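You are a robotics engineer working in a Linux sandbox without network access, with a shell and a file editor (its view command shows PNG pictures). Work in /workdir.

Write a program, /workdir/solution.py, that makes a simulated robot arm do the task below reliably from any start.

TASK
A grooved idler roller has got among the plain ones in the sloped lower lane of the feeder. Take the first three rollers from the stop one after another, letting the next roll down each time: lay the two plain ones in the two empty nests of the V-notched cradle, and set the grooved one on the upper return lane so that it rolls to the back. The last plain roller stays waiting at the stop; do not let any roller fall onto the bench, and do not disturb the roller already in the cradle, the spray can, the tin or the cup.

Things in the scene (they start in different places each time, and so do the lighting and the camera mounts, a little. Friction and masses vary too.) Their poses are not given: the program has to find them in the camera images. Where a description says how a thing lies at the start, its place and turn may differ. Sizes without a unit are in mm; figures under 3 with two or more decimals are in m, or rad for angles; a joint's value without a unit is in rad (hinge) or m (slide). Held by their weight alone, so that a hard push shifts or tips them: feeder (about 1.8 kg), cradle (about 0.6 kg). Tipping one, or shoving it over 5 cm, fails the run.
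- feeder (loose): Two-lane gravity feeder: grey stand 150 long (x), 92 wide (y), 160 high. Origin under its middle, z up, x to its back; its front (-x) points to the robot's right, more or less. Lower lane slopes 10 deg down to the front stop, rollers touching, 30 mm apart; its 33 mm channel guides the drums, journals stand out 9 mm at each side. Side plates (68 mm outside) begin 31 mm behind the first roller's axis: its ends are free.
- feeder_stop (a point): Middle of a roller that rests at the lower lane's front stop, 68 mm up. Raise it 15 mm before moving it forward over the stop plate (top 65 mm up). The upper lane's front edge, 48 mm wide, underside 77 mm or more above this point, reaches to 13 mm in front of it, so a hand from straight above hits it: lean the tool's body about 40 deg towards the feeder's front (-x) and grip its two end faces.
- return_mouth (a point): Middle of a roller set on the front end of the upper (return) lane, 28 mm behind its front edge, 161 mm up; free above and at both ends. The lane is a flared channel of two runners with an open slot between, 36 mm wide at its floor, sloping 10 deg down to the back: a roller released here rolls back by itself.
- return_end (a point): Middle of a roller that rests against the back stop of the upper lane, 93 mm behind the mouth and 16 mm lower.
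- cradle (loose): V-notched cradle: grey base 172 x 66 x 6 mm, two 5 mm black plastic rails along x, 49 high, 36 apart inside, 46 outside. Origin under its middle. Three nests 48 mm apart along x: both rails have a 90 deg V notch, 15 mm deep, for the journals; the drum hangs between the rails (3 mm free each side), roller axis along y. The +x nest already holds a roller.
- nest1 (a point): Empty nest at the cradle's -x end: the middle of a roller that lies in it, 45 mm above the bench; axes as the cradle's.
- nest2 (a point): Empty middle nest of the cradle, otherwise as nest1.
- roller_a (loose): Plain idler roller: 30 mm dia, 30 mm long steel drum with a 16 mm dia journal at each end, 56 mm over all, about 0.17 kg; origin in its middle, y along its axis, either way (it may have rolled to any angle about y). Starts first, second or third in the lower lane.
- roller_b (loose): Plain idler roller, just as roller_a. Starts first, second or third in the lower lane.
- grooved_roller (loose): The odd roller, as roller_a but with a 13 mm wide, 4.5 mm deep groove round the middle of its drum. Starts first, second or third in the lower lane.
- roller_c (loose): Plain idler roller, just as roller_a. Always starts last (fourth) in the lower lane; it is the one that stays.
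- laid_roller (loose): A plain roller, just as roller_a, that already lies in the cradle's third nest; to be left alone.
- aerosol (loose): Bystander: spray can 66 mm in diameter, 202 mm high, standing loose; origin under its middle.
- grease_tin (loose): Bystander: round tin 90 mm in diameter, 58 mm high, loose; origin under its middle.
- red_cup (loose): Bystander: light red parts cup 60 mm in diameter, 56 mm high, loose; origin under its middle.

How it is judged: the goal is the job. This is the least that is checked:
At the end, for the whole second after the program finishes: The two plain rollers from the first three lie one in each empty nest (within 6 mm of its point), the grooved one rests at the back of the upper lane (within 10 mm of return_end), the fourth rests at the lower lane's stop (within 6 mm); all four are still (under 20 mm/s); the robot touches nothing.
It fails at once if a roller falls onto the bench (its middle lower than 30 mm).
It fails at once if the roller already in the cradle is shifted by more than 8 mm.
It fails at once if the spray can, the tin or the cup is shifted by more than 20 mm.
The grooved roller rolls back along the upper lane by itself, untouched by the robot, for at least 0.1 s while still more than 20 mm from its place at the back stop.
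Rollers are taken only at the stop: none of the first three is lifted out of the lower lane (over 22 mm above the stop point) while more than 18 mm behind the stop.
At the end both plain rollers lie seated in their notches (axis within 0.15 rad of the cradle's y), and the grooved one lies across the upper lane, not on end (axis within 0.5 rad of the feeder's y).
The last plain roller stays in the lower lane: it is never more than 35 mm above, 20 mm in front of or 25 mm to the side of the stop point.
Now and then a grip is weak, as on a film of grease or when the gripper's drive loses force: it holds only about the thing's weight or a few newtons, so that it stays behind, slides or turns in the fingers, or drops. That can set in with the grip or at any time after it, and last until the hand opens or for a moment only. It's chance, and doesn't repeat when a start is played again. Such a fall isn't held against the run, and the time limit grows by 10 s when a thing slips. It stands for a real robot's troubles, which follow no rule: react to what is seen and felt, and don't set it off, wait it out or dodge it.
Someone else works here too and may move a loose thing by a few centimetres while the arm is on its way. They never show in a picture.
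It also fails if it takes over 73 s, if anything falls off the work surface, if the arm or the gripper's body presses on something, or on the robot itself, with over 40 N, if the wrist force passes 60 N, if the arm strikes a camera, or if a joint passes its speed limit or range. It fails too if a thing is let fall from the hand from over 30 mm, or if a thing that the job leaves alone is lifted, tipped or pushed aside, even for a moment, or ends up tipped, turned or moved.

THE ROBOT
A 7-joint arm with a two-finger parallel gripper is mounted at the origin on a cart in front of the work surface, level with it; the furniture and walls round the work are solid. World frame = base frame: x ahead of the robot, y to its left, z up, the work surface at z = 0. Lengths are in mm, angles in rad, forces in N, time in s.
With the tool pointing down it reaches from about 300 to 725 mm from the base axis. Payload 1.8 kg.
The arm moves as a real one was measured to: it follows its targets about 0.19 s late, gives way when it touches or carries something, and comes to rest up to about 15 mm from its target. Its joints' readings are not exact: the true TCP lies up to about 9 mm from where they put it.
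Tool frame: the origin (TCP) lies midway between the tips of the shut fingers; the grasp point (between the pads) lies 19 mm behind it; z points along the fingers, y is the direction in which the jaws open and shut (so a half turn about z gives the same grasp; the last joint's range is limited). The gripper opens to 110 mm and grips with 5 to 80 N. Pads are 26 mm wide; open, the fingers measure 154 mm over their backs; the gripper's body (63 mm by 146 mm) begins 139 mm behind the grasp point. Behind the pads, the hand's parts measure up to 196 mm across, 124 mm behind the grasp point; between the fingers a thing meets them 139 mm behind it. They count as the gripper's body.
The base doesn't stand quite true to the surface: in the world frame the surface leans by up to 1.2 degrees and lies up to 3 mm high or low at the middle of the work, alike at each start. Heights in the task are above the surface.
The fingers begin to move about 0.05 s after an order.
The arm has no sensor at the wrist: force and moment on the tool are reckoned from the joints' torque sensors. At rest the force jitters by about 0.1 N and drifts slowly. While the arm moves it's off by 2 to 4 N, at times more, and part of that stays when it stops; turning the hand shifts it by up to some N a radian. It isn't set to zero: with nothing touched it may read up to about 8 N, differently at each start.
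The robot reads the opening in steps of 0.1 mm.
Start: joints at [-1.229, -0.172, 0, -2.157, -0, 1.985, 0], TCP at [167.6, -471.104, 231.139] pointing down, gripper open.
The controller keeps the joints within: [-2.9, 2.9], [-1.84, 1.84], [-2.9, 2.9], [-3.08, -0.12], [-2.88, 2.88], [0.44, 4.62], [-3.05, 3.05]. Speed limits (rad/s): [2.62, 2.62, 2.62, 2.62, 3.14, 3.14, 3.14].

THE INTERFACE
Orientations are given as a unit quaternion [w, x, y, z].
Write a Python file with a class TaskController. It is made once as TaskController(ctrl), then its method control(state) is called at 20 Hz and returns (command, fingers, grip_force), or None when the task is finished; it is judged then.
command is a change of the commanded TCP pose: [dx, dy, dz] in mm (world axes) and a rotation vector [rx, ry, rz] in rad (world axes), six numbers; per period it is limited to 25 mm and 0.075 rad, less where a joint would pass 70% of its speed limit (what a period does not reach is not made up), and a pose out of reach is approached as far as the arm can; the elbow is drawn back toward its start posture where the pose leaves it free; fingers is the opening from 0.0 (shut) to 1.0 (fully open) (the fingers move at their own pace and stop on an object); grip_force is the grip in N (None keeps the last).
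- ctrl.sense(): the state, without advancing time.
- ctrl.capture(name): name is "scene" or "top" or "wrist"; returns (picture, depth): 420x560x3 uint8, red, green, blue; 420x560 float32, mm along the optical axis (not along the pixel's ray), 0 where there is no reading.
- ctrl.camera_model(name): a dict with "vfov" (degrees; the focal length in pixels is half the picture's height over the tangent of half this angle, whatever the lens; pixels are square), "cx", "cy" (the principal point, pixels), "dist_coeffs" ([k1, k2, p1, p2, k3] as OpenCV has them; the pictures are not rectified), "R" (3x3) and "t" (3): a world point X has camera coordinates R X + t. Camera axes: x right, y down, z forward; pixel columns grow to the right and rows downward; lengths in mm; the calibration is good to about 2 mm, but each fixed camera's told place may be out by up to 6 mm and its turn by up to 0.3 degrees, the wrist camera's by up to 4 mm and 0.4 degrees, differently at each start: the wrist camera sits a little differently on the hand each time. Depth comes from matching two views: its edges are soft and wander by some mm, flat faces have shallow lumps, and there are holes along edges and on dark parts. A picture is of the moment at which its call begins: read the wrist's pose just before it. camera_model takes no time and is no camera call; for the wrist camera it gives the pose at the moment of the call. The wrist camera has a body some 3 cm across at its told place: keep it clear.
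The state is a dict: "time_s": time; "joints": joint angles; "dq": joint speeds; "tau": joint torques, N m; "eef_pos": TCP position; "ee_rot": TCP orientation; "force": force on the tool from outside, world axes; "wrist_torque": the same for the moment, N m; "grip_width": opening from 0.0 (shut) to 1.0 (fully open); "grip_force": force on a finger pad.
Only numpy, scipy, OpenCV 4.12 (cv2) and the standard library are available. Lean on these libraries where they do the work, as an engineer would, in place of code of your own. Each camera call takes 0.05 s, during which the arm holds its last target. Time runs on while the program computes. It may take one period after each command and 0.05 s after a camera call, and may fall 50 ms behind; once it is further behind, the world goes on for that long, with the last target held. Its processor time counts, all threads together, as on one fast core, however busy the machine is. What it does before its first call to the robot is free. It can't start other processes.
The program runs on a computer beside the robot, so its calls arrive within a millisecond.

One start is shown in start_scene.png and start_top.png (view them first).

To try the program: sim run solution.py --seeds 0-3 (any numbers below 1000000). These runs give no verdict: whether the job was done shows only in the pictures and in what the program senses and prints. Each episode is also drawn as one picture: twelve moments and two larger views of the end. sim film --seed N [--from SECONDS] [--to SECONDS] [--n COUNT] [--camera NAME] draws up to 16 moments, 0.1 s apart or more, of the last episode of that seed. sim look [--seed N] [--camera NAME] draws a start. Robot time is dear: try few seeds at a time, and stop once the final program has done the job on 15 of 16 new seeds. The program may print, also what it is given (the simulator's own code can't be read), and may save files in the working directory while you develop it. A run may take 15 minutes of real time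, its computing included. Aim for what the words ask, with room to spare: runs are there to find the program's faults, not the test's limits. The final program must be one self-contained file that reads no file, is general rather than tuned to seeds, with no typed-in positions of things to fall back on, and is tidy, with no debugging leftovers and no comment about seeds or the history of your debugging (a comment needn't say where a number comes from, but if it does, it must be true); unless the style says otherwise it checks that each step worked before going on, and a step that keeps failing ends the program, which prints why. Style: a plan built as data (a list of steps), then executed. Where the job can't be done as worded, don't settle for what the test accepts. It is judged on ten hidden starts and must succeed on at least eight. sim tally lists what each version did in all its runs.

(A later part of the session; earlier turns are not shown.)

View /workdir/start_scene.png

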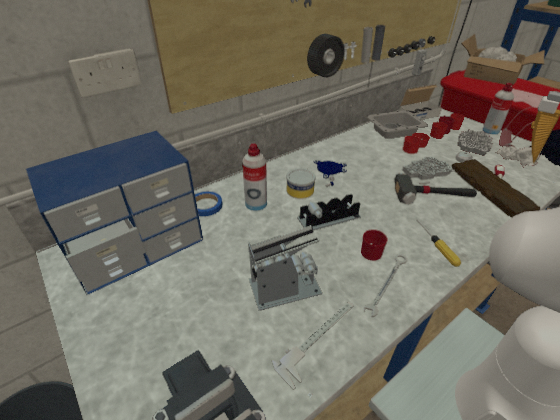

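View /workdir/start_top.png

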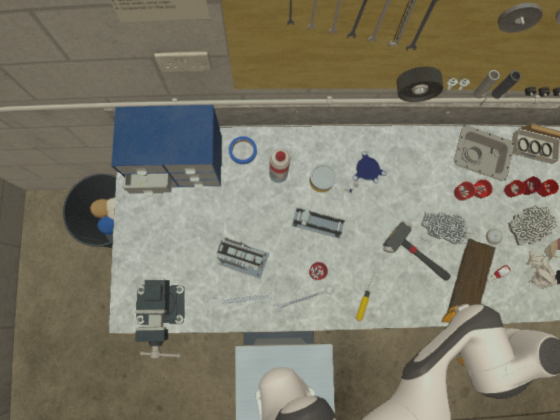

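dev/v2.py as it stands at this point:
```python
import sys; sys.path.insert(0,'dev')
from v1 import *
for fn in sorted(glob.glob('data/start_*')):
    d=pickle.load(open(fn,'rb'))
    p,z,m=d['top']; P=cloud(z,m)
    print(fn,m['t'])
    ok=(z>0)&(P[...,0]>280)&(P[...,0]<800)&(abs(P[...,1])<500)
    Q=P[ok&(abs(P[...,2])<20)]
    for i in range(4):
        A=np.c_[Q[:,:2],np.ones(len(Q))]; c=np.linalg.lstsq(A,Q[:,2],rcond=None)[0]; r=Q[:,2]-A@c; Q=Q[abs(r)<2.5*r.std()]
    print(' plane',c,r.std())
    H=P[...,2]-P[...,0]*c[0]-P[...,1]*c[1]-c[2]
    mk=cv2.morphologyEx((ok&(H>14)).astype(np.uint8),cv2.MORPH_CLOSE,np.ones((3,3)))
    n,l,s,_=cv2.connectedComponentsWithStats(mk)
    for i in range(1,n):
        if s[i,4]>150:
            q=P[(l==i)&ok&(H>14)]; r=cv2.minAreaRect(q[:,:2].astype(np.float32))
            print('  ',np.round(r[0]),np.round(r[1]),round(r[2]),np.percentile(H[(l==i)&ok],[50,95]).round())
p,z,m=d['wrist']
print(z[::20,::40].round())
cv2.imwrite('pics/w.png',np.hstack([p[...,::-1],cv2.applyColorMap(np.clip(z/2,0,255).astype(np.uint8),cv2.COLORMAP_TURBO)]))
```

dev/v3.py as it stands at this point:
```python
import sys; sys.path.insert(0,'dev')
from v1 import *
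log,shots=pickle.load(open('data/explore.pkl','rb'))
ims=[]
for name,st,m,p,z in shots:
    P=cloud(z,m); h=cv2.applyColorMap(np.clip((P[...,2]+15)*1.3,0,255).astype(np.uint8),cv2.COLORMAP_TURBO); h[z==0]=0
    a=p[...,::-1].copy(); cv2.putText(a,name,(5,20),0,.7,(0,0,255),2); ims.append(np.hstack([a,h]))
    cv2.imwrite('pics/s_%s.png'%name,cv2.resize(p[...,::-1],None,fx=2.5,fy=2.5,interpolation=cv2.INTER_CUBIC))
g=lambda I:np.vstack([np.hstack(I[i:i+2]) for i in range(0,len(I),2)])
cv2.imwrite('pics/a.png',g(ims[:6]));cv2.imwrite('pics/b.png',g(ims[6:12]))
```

```bash
cd /workdir; cat > dev/p_head.py <<'E'
"""Sort the first three rollers of a gravity feeder.

Plain rollers go to the empty nests of the cradle, the grooved one to the feeder's return lane.
The top camera finds the feeder and the cradle roughly. The wrist camera, calibrated on the
fingers, then locates them from their black parts before every pick and every placing.
The job is a list of steps (see build_plan); each step checks its own result.

Lengths are in mm, angles in rad, forces in N, times in s. Poses are 4x4 matrices.
"""
from dataclasses import dataclass
from functools import cached_property

import cv2
import numpy as np
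from scipy.optimize import least_squares
from scipy.spatial.transform import Rotation

cv2.setNumThreads(1)

# ---------------------------------------------------------------- dimensions

PERIOD = 0.05
FULL_OPENING = 110.0
PAD_HALF_WIDTH = 13.0
DRUM_RADIUS, GROOVE_RADIUS, JOURNAL_RADIUS = 15.0, 10.5, 8.0
ROLLER_LENGTH = 56.0
LANE_SLOPE = np.radians(10)

# The feeder's frame lies on the bench under the stop point, x to the feeder's back.
STOP = np.array([0.0, 0.0, 68.0])
MOUTH = np.array([15.0, 0.0, 161.0])
LANE_END = np.array([108.0, 0.0, 145.0])
LANE_FRONT_X, LANE_BACK_X = -13.0, 123.0

# The cradle's frame lies on the bench under its middle.
NESTS = (np.array([0.0, 0.0, 45.0]), np.array([-48.0, 0.0, 45.0]))
LAID = np.array([48.0, 0.0, 45.0])
RAIL_TOP, RAIL_HALF_LENGTH, NOTCH_DEPTH = 49.0, 80.0, 15.0

UP = np.array([0.0, 0.0, 1.0])


# ---------------------------------------------------------------- poses

def pose(position=(0, 0, 0), rotation=np.eye(3)):
    result = np.eye(4)
    result[:3, :3], result[:3, 3] = rotation, position
    return result


def turn(rotvec):
    return Rotation.from_rotvec(rotvec).as_matrix()


def apply(frame, points):
    return np.asarray(points) @ frame[:3, :3].T + frame[:3, 3]


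def into(frame, points):
    return (np.asarray(points) - frame[:3, 3]) @ frame[:3, :3]


def difference(goal, start):
    """Shift and rotation vector, in world axes, that take start to goal."""
    rotvec = Rotation.from_matrix(goal[:3, :3] @ start[:3, :3].T).as_rotvec()
    return np.r_[goal[:3, 3] - start[:3, 3], rotvec]


def displaced(start, change):
    return pose(start[:3, 3] + change[:3], turn(change[3:]) @ start[:3, :3])


def heading(frame):
    return np.arctan2(frame[1, 0], frame[0, 0])


def tool_pose(state):
    return pose(state["eef_pos"], Rotation.from_quat(np.roll(state["ee_rot"], -1)).as_matrix())


E
cat > dev/p_models.py <<'E'
# ---------------------------------------------------------------- models of the things

def prism_edges(outline, low, high, axes=(0, 2, 1), spacing=3.0):
    """Points on the edges of an anticlockwise outline extruded from low to high.

    Each row holds a point, its edge's direction and the normals of the two faces that meet there.
    axes names the coordinates of the outline and then that of the extrusion.
    """
    corners = np.asarray(outline, float)
    sides = np.roll(corners, -1, axis=0) - corners
    normals = np.c_[sides[:, 1], -sides[:, 0], np.zeros(len(sides))]
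    normals /= np.linalg.norm(normals, axis=1, keepdims=True)
    rows = []
    for i, (corner, side) in enumerate(zip(corners, sides)):
        edges = [(np.r_[corner, low], np.r_[side, 0], -UP), (np.r_[corner, high], np.r_[side, 0], UP),
                 (np.r_[corner, low], (high - low) * UP, normals[i - 1])]
        for start, span, other in edges:
            length = np.linalg.norm(span)
            count = max(3, int(length / spacing))
            rows += [(start + span * (k + 1) / (count + 1), span / length, normals[i], other)
                     for k in range(count)]
    return np.array(rows)[:, :, np.argsort(axes)]


def lane_floor(x):
    return MOUTH[2] - DRUM_RADIUS / np.cos(LANE_SLOPE) - (x - MOUTH[0]) * np.tan(LANE_SLOPE)


def runner_edges():
    front, back = lane_floor(LANE_FRONT_X), lane_floor(LANE_BACK_X)
    outline = [(LANE_FRONT_X, front - 3), (LANE_BACK_X, back - 3), (LANE_BACK_X, back), (LANE_FRONT_X, front)]
    return np.concatenate([prism_edges(outline, 9, 18), prism_edges(outline, -18, -9)])


def rail_edges():
    outline = [(-RAIL_HALF_LENGTH, 6), (RAIL_HALF_LENGTH, 6), (RAIL_HALF_LENGTH, RAIL_TOP)]
    for x, _, _ in (LAID, *NESTS):
        outline += [(x + NOTCH_DEPTH, RAIL_TOP), (x, RAIL_TOP - NOTCH_DEPTH), (x - NOTCH_DEPTH, RAIL_TOP)]
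    outline.append((-RAIL_HALF_LENGTH, RAIL_TOP))
    return np.concatenate([prism_edges(outline, 18, 23), prism_edges(outline, -23, -18)])


def finger_edges(opening):
    """Edges of the fingers' wedge-shaped ends, in the tool frame."""
    half = opening / 2
    outline = [(half, 0), (half, -70), (half + 26, -70), (half + 1, 0)]
    edges = prism_edges(outline, -PAD_HALF_WIDTH, PAD_HALF_WIDTH, axes=(1, 2, 0), spacing=2.0)
    edges = edges[edges[:, 0, 2] > -69]
    return np.concatenate([edges, edges * (1, -1, 1)])


def samples(xs, ys, height):
    """Rows (x, y, height) over a grid; height is a number or a function of x."""
    x, y = (a.ravel() for a in np.meshgrid(xs, ys))
    return np.c_[x, y, height(x) if callable(height) else np.full(len(x), height)]


@dataclass(frozen=True)
class Shape:
    """What a thing looks like from above."""
    name: str
    heights: np.ndarray     # rows (x, y, height), the first of which is a prominent point
    tolerance: float        # a height that is out by this much counts as wrong
    edges: np.ndarray = None


FEEDER = Shape("feeder", np.concatenate([
    samples([30], [15], lane_floor),
    samples(np.arange(-6, 120, 9), [-19, -14, 14, 19], lane_floor),
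    samples([-4, 4], [-3, 3], 82), samples([24, 32], [0], 87), samples([75, 85, 95], [0], 96),
    samples(np.arange(-10, 30, 9), [-42, 42], 6),
    samples(np.arange(-10, 130, 14), [-60, 60], 0),
    samples([-40, 145], np.arange(-30, 31, 10), 0)]), 40.0, runner_edges())

CRADLE = Shape("cradle", np.concatenate([
    samples([48, 43, 53], [0, -5, 5, -10, 10], 58), samples([48], [-21, 21], 52),
    samples([-74, -68, -27, -21, 21, 27, 74], [-20.5, 20.5], 42),
    samples([-48, 0], [-20.5, 20.5], 34),
    samples([-27, -21, 21], [-5, 0, 5], 8),
    samples(np.arange(-80, 81, 16), [-42, 42], 0),
    samples([-100, 100], np.arange(-20, 21, 10), 0)]), 25.0, rail_edges())

ROLLER = Shape("roller", np.concatenate([
    samples([0], [0, -5, 5, -10, 10], 29), samples([-7, 7], [-10, 0, 10], 27),
    samples([-2, 2], [-23, -20, 20, 23], 22),
    samples([-24, 24], [-20, -10, 0, 10, 20], 0), samples([-8, 0, 8], [-38, 38], 0)]), 12.0)


E
cat > dev/p_vision.py <<'E'
# ---------------------------------------------------------------- vision

class View:
    """One picture with its depth, and the measurements that can be made in it."""

    CELL = 3.0
    rays = {}

    def __init__(self, name, picture, depth, model, hand=None, mount=None):
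        """For the wrist camera, hand is the tool's pose and mount corrects the camera's told pose."""
        self.picture, self.depth, self.hand = picture, depth, hand
        self.camera = np.linalg.inv(pose(model["t"], model["R"]))
        if hand is not None:
            self.camera = hand @ mount @ np.linalg.inv(hand) @ self.camera
        focal = depth.shape[0] / 2 / np.tan(np.radians(model["vfov"]) / 2)
        self.matrix = np.array([[focal, 0, model["cx"]], [0, focal, model["cy"]], [0, 0, 1]])
        self.distortion = np.asarray(model["dist_coeffs"], float)
        if name not in self.rays:
            pixels = np.indices(depth.shape, np.float32)[::-1].transpose(1, 2, 0).reshape(-1, 1, 2)
            flat = cv2.undistortPoints(pixels, self.matrix, self.distortion).reshape(*depth.shape, 2)
            self.rays[name] = np.dstack([flat, np.ones_like(depth)])
        self.ray = self.rays[name]

    def cloud(self, stride=1, window=np.s_[:, :]):
        depth, ray = self.depth[window][::stride, ::stride], self.ray[window][::stride, ::stride]
        return apply(self.camera, ray[depth > 0] * depth[depth > 0, None])

    def cloud_near(self, centre, radius):
        """The points seen in the part of the picture that a ball about centre covers."""
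        u, v = self.project(centre)
        reach = radius * self.matrix[0, 0] / into(self.camera, centre)[2]
        top, bottom, left, right = (max(0, int(a)) for a in (v - reach, v + reach, u - reach, u + reach))
        return self.cloud(window=np.s_[top:bottom, left:right])

    def project(self, points):
        """Pixel columns and rows of world points."""
        local = into(self.camera, points)
        x, y = local[..., 0] / local[..., 2], local[..., 1] / local[..., 2]
        k1, k2, p1, p2, k3 = self.distortion
        r2 = x * x + y * y
        radial = 1 + r2 * (k1 + r2 * (k2 + r2 * k3))
        u = x * radial + 2 * p1 * x * y + p2 * (r2 + 2 * x * x)
        v = y * radial + 2 * p2 * x * y + p1 * (r2 + 2 * y * y)
        return self.matrix[0, 0] * u + self.matrix[0, 2], self.matrix[1, 1] * v + self.matrix[1, 2]

    def sample(self, image, points, interpolation):
        u, v = self.project(points)
        return cv2.remap(image, np.float32(u), np.float32(v), interpolation)

    @cached_property
    def blue(self):
        """In the blue channel both the black parts and the orange fingers are dark."""
        return np.float32(self.picture[..., 2])

    @cached_property
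    def bench(self):
        """A frame whose xy plane is the bench as this picture shows it."""
        points = self.cloud(stride=5)
        points = points[(np.abs(points[:, 2]) < 25) & (points[:, 0] > 250) & (np.abs(points[:, 1]) < 600)]
        if len(points) < 200:
            return np.eye(4)
        design = np.c_[points[:, :2], np.ones(len(points))]
        keep = np.ones(len(points), bool)
        for _ in range(6):
            plane = np.linalg.lstsq(design[keep], points[keep, 2], rcond=None)[0]
            misfit = np.abs(points[:, 2] - design @ plane)
            keep = misfit < 3.5 * np.median(misfit[keep])
        return pose((0, 0, plane[2]), turn([plane[1], -plane[0], 0]))

    def on_bench(self, frame):
        """The frame set upright on the bench of this picture."""
        x, y, _ = into(self.bench, frame[:3, 3])
        return self.bench @ pose((x, y, 0), turn(heading(frame) * UP))

    def height_map(self, centre, reach):
        """Greatest height above the bench in each cell of a square about centre; NaN where unseen."""
        points = self.cloud(stride=1 if self.hand is None else 2)
        if self.hand is not None:
            local = into(self.hand, points)
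            points = points[(local[:, 2] > 8) | (np.abs(local[:, 0]) > 35) | (np.abs(local[:, 1]) > 110)]
        points = into(self.bench, points)
        corner, size = into(self.bench, centre)[:2] - reach, int(2 * reach / self.CELL)
        cells = np.round((points[:, :2] - corner) / self.CELL).astype(int)
        inside = np.all((cells >= 0) & (cells < size), axis=1) & (points[:, 2] > -30)
        heights = np.full(size * size, -99, np.float32)
        np.maximum.at(heights, cells[inside] @ (size, 1), np.float32(points[inside, 2]))
        heights = heights.reshape(size, size)
        heights = np.where(heights > -99, heights, cv2.dilate(heights, np.ones((2, 2))))
        return np.where(heights > -99, heights, np.nan), corner

    def search(self, shape, centre, reach, headings, count=1):
        """Best matches of the shape's heights within reach of centre, as (misfit 0..1, pose)."""
        margin = int(np.linalg.norm(shape.heights[:, :2] - shape.heights[0, :2], axis=1).max() / self.CELL) + 2
        heights, corner = self.height_map(centre, reach + margin * self.CELL)
        inner = heights[margin:-margin, margin:-margin]
        anchors = np.argwhere(np.abs(inner - shape.heights[0, 2]) < 0.4 * shape.tolerance) + margin
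        anchors = anchors[anchors.sum(axis=1) % 2 == 0]
        if not len(anchors):
            return []
        misfits = []
        for angle in headings:
            offsets = (shape.heights - shape.heights[0]) @ turn(angle * UP)[:2].T
            offsets = np.round(offsets / self.CELL).astype(int) @ (len(heights), 1)
            seen = heights.ravel()[(anchors @ (len(heights), 1))[:, None] + offsets]
            wrong = np.minimum(np.abs(seen - np.float32(shape.heights[:, 2])) / shape.tolerance, 1)
            misfits.append(np.where(np.isnan(wrong), 0.4, wrong).mean(axis=1))
        best, misfit = np.argmin(misfits, axis=0), np.min(misfits, axis=0)
        matches = []
        while len(matches) < count and misfit.min() < 1:
            i = misfit.argmin()
            rotation = turn(headings[best[i]] * UP)
            origin = np.r_[corner + anchors[i] * self.CELL - (rotation @ shape.heights[0])[:2], 0]
            matches.append((misfit[i], self.bench @ pose(origin, rotation)))
            misfit[np.linalg.norm(anchors - anchors[i], axis=1) * self.CELL < 25] = 1
        return matches

    def edge_offsets(self, edges, frame, reach):
        """How far the dark outline in the picture lies from each visible outline point of the model.

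        Returns the points and their outward directions (both in frame), the offsets, and which were found.
        """
        point, along, face_a, face_b = edges.transpose(1, 0, 2)
        sight = point - into(frame, self.camera[:3, 3])
        outline = np.sum(face_a * sight, axis=1) * np.sum(face_b * sight, axis=1) < 0
        outward = np.cross(sight, along)
        outward *= np.sign(np.sum(outward * (face_a + face_b), axis=1))[:, None]
        point, outward = point[outline], outward[outline]
        outward /= np.linalg.norm(outward, axis=1, keepdims=True)

        world = apply(frame, point)
        measured = self.sample(self.depth, world[None], cv2.INTER_NEAREST)[0]
        u, v = self.project(world)
        visible = (u > 5) & (v > 5) & (u < self.depth.shape[1] - 5) & (v < self.depth.shape[0] - 5)
        visible &= (measured == 0) | (measured > into(self.camera, world)[:, 2] - 50)
        point, outward = point[visible], outward[visible]
        if not len(point):
            return point, outward, np.zeros(0), np.zeros(0, bool)

        step = 0.4
        steps = np.arange(-int(reach / step) - 3, int(reach / step) + 4) * step
        line = apply(frame, point[:, None] + outward[:, None] * steps[:, None])
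        profile = self.sample(self.blue, line, cv2.INTER_LINEAR)
        rise = profile[:, 4:] - profile[:, :-4]
        contrast = rise / (profile[:, 4:] + profile[:, :-4] + 20)
        rows, peak = np.arange(len(point)), contrast.argmax(axis=1)
        near = np.abs(np.arange(rise.shape[1]) - peak[:, None]) <= 3
        weight = np.maximum(rise, 0) ** 2 * near + 1e-9
        offset = weight @ steps[2:-2] / weight.sum(axis=1)
        return point, outward, offset, (contrast[rows, peak] > 0.12) & (np.abs(offset) < reach)

    def fit_edges(self, edges, frame, freedom, reaches=(7, 5, 3, 2, 1.5)):
        """Move frame until the model's outline meets the picture's.

        freedom is how far the frame may be out, as a shift and a turn in its own axes.
        Returns the frame and the share of the visible outline that agrees with it.
        """
        moved, stiffness = np.zeros(6), np.diag(1 / np.square(freedom))
        for reach in reaches:
            point, outward, offset, found = self.edge_offsets(edges, frame, reach)
            if found.sum() < 30:
                return frame, 0.0
            design, offset = np.c_[outward, np.cross(point, outward)][found], offset[found]
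            change = np.zeros(6)
            for scale in np.geomspace(reach, max(0.4, reach / 6), 5):
                weighted = design.T / (1 + ((offset - design @ change) / scale) ** 2) ** 2
                change = np.linalg.solve(weighted @ design + stiffness, weighted @ offset - stiffness @ moved)
            moved += change
            frame = frame @ pose(change[:3], turn(change[3:]))
        return frame, np.sum(np.abs(offset - design @ change) < 0.8) / len(found)

    def locate(self, shape, guess, reach=90):
        """Exact pose of the feeder or the cradle, which may have been moved from guess; None if unseen."""
        headings = heading(guess) + np.radians(np.arange(-24, 25, 4))
        freedom = (20, 20, 0.3, 1e-4, 1e-4, 0.2)
        for _, rough in self.search(shape, apply(guess, shape.heights[0] * (1, 1, 0)), reach, headings):
            frame, agreement = self.fit_edges(shape.edges, rough, freedom)
            if agreement > 0.45:
                return frame
        return None

    def roller_near(self, frame, expected, reach):
        """The roller that lies along frame's y axis within reach of the point expected, or None."""
        points = into(frame, self.cloud_near(apply(frame, expected), 30 + reach)) - expected
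        points = points[np.hypot(points[:, 0], points[:, 2]) < DRUM_RADIUS + reach + 3]
        rims = points[(np.abs(points[:, 1]) > 8.5) & (np.abs(points[:, 1]) < 12.5)][:, ::2]
        if len(rims) < 60:
            return None
        eye = (into(frame, self.camera[:3, 3]) - expected)[::2]
        eye /= np.linalg.norm(eye)

        def facing(points, centre):
            radial = points - centre[..., None, :]
            radius = np.linalg.norm(radial, axis=-1)
            return radius, radial @ eye > 0.6 * radius

        span = np.linspace(-reach, reach, 11)
        centres = samples(span, span, 0)[:, :2]
        radius, front = facing(rims[::4], centres)
        centre = centres[np.argmax(np.sum(front & (np.abs(radius - DRUM_RADIUS) < 0.8 + reach / 10), axis=1))]
        for band in (3.0, 1.5):
            radius, front = facing(rims, centre)
            arc = rims[front & (np.abs(radius - DRUM_RADIUS) < band)]
            if len(arc) < 50:
                return None
            centre = least_squares(lambda c: np.linalg.norm(arc - c, axis=1) - DRUM_RADIUS, centre).x
        radius, front = facing(points[np.abs(points[:, 1]) < 3][:, ::2], centre)
        if front.sum() < 20 or np.linalg.norm(centre) > reach:
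            return None
        return Roller(expected + (centre[0], 0, centre[1]), np.median(radius[front]))


@dataclass(frozen=True)
class Roller:
    centre: np.ndarray
    waist: float            # radius round the middle of the drum

    @property
    def grooved(self):
        return self.waist < (DRUM_RADIUS + GROOVE_RADIUS) / 2


E
cat > dev/t1.py <<'E'
import pickle,glob,time
exec(open('dev/p_head.py').read()+open('dev/p_models.py').read()+open('dev/p_vision.py').read())
np.set_printoptions(precision=2,suppress=True,linewidth=160)
def draw(v,edges,fr,sc=3):
    im=cv2.resize(v.picture[...,::-1],None,fx=sc,fy=sc,interpolation=cv2.INTER_CUBIC)
    p,o,off,f=v.edge_offsets(edges,fr,2.5); u,w=v.project(apply(fr,p))
    for a,b,ff,oo in zip(u,w,f,off): cv2.circle(im,(int((a+.5)*sc),int((b+.5)*sc)),1,(0,255,0) if ff and abs(oo)<.8 else (0,0,255),-1)
    return im
def show(T): return np.r_[T[:3,3],np.degrees(heading(T))]
if __name__=='__main__':
  for fn in sorted(glob.glob('data/start_*')):
    d=pickle.load(open(fn,'rb')); H=tool_pose(d['st'])
    v=View('wrist',*d['wrist'],H,np.eye(4)); fr,a=v.fit_edges(finger_edges(110),H,(4,4,4,.005,.005,.005))
    D=np.linalg.inv(H)@fr; print('hand',D[:3,3],np.degrees(Rotation.from_matrix(D[:3,:3]).as_rotvec()),a)
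    v=View('top',*d['top'])
    for s in (FEEDER,CRADLE):
        t=time.time(); m=v.search(s,np.array([500,0,0.]),420,np.radians(np.arange(0,360,8)),3)
        print('  ',s.name,round(time.time()-t,2),[(round(float(c),2),show(T).round().tolist()) for c,T in m])
  log,shots=pickle.load(open('data/explore.pkl','rb'))
  n,st,m,p,z=shots[0]; H=tool_pose(st); v=View('wrist',p,z,m,H,np.eye(4)); fr,a=v.fit_edges(finger_edges(110),H,(4,4,4,.005,.005,.005))
  mount=np.linalg.inv(fr)@H; cv2.imwrite('pics/b.png',draw(v,finger_edges(110),fr))
  ims=[]
  for n,st,m,p,z in shots[1:12]:
    v=View('wrist',p,z,m,tool_pose(st),mount)
    s,g=(CRADLE,pose((571,-224,0),turn(UP*1.4))) if n[0]=='c' else (FEEDER,pose((430,220,0),turn(UP*.85)))
    t=time.time(); c,r=v.search(s,apply(g,s.heights[0]*(1,1,0)),90,heading(g)+np.radians(np.arange(-24,25,4)))[0]
    t1=time.time();fr,a=v.fit_edges(s.edges,r,(20,20,.3,1e-4,1e-4,.2));t2=time.time()
    print(n,round(c,2),show(r),show(fr),round(a,2),'dz',into(v.bench,fr[:3,3])[2].round(2),round(t1-t,3),round(t2-t1,3),v.roller_near(fr,LAID if n[0]=='c' else STOP,8),round(time.time()-t2,3))
    if n[0]=='f': print('      2nd',v.roller_near(fr,STOP+[29.5,0,5.2],8))
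    if n in('c25','c150','clean','f55','ftop','f110'): ims.append(draw(v,s.edges,fr)[30:1030,550:1100])
  cv2.imwrite('pics/a.png',np.vstack([np.hstack(ims[:3]),np.hstack(ims[3:])]))
E
OMP_NUM_THREADS=1 python3 dev/t1.py
```

View /workdir/pics/a.png

View /workdir/pics/b.png

```text
hand [-1.31 -0.78 -2.13] [ 0.04 -0.04 -0.04] 0.6590909090909091
   feeder 0.2 [(0.21, [428.0, 223.0, -2.0, 48.0]), (0.3, [446.0, 241.0, -2.0, 48.0]), (0.31, [413.0, 202.0, -2.0, 48.0])]
   cradle 0.15 [(0.23, [570.0, -221.0, -7.0, 80.0]), (0.34, [794.0, -105.0, -8.0, 176.0]), (0.38, [752.0, -148.0, -8.0, 64.0])]
hand [-2.32 -0.87  0.03] [-0.05  0.03  0.  ] 0.6590909090909091
   feeder 0.14 [(0.24, [565.0, 216.0, -2.0, 56.0]), (0.27, [619.0, 307.0, -2.0, -120.0]), (0.33, [550.0, 195.0, -2.0, 56.0])]
   cradle 0.05 [(0.23, [518.0, -271.0, -6.0, 8.0]), (0.35, [788.0, -109.0, -7.0, -152.0]), (0.37, [800.0, -156.0, -7.0, 120.0])]
hand [ 0.82 -1.69 -2.64] [ 0.01 -0.01 -0.03] 0.6534090909090909
   feeder 0.19 [(0.23, [419.0, 101.0, 2.0, 64.0]), (0.29, [431.0, 125.0, 2.0, 64.0]), (0.29, [472.0, 201.0, 2.0, -120.0])]
   cradle 0.1 [(0.19, [552.0, -174.0, 0.0, 48.0]), (0.36, [725.0, -140.0, -1.0, 104.0]), (0.37, [758.0, -76.0, -1.0, -128.0])]
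hand [-1.13 -4.36 -1.61] [ 0.01  0.02 -0.02] 0.6704545454545454
   feeder 0.12 [(0.29, [584.0, 146.0, -9.0, 96.0]), (0.35, [567.0, 258.0, -7.0, -80.0]), (0.36, [594.0, 119.0, -9.0, 104.0])]
   cradle 0.13 [(0.21, [596.0, -130.0, -12.0, 64.0]), (0.36, [727.0, -121.0, -13.0, 40.0]), (0.36, [788.0, -139.0, -13.0, 144.0])]
hand [ 3.48 -0.63  0.36] [-0.03  0.01 -0.  ] 0.6704545454545454
   feeder 0.15 [(0.23, [507.0, 289.0, -4.0, 80.0]), (0.29, [524.0, 403.0, -4.0, -96.0]), (0.31, [513.0, 325.0, -4.0, 80.0])]
   cradle 0.1 [(0.2, [424.0, -178.0, -7.0, 40.0]), (0.34, [781.0, -164.0, -10.0, 128.0]), (0.37, [731.0, -128.0, -9.0, -8.0])]
hand [ 1.51 -1.54  1.64] [ 0.   -0.01 -0.02] 0.6534090909090909
   feeder 0.12 [(0.22, [429.0, 259.0, -3.0, 80.0]), (0.26, [448.0, 354.0, -2.0, -104.0]), (0.32, [415.0, 231.0, -3.0, 72.0])]
   cradle 0.1 [(0.23, [492.0, -114.0, -7.0, 48.0]), (0.36, [806.0, -199.0, -10.0, 144.0]), (0.36, [756.0, -150.0, -9.0, -48.0])]
c150 0.07 [ 565.32 -233.44    1.13   84.22] [ 567.02 -228.49    1.02   82.85] 0.86 dz -0.02 0.095 0.025 Roller(centre=array([45.02,  0.  , 44.75]), waist=np.float64(14.878160445841608)) 0.01
c60 0.08 [ 565.32 -233.45    0.61   84.22] [ 568.08 -225.18    0.47   83.1 ] 0.83 dz -0.01 0.07 0.024 Roller(centre=array([45.42,  0.  , 44.73]), waist=np.float64(14.888096117774282)) 0.016
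c25 0.09 [ 565.32 -227.46   -0.08   84.22] [ 567.98 -224.39   -0.16   83.17] 0.82 dz -0.02 0.033 0.019 Roller(centre=array([45.77,  0.  , 44.81]), waist=np.float64(15.060940083142679)) 0.011
cside 0.15 [ 574.32 -218.45    0.35   84.21] [ 567.58 -221.06    0.33   83.6 ] 0.8 dz -0.05 0.035 0.016 Roller(centre=array([47.88,  0.  , 44.85]), waist=np.float64(15.240875680114739)) 0.01
clean 0.09 [ 562.24 -224.51   -3.78   84.22] [ 561.73 -230.37   -3.71   83.08] 0.89 dz -0.02 0.034 0.019 Roller(centre=array([49.31,  0.  , 44.65]), waist=np.float64(15.176114789499659)) 0.009
ftop 0.08 [426.95 205.01   4.86  48.7 ] [429.81 209.32   4.88  49.27] 0.89 dz 0.0 0.037 0.015 None 0.001
      2nd None
f200 0.07 [424.   208.     0.24  48.7 ] [422.76 207.48   0.21  49.42] 0.93 dz -0.05 0.046 0.015 Roller(centre=array([ 0.31,  0.  , 67.04]), waist=np.float64(15.276513715769703)) 0.009
      2nd Roller(centre=array([29.03,  0.  , 71.91]), waist=np.float64(10.977830190321209))
f110 0.07 [423.29 210.49   1.99  52.7 ] [423.35 212.8    1.95  49.92] 0.97 dz -0.03 0.036 0.009 Roller(centre=array([ 0.29,  0.  , 67.31]), waist=np.float64(15.186747782895786)) 0.006
      2nd Roller(centre=array([30.18,  0.  , 73.2 ]), waist=np.float64(10.54182268829074))
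f55 0.09 [432.29 219.49   2.37  52.7 ] [423.29 214.58   2.38  50.07] 0.99 dz -0.03 0.021 0.008 Roller(centre=array([ 0.56,  0.  , 67.2 ]), waist=np.float64(15.052239188334417)) 0.007
      2nd Roller(centre=array([29.26,  0.  , 72.05]), waist=np.float64(11.32462424241479))
ffront 0.1 [426.28 219.48   0.21  52.7 ] [420.37 214.99   0.19  50.4 ] 1.0 dz -0.06 0.067 0.008 Roller(centre=array([ 0.76,  0.  , 67.42]), waist=np.float64(15.147584071683085)) 0.008
      2nd Roller(centre=array([29.45,  0.  , 72.16]), waist=np.float64(10.662739392359262))
fside 0.18 [430.6  229.57   8.31  44.7 ] [431.03 222.75   8.31  50.06] 0.63 dz 0.07 0.02 0.008 Roller(centre=array([-1.49,  0.  , 67.08]), waist=np.float64(15.017134004730254)) 0.005
      2nd Roller(centre=array([28.56,  0.  , 72.41]), waist=np.float64(11.512498550746482))
```

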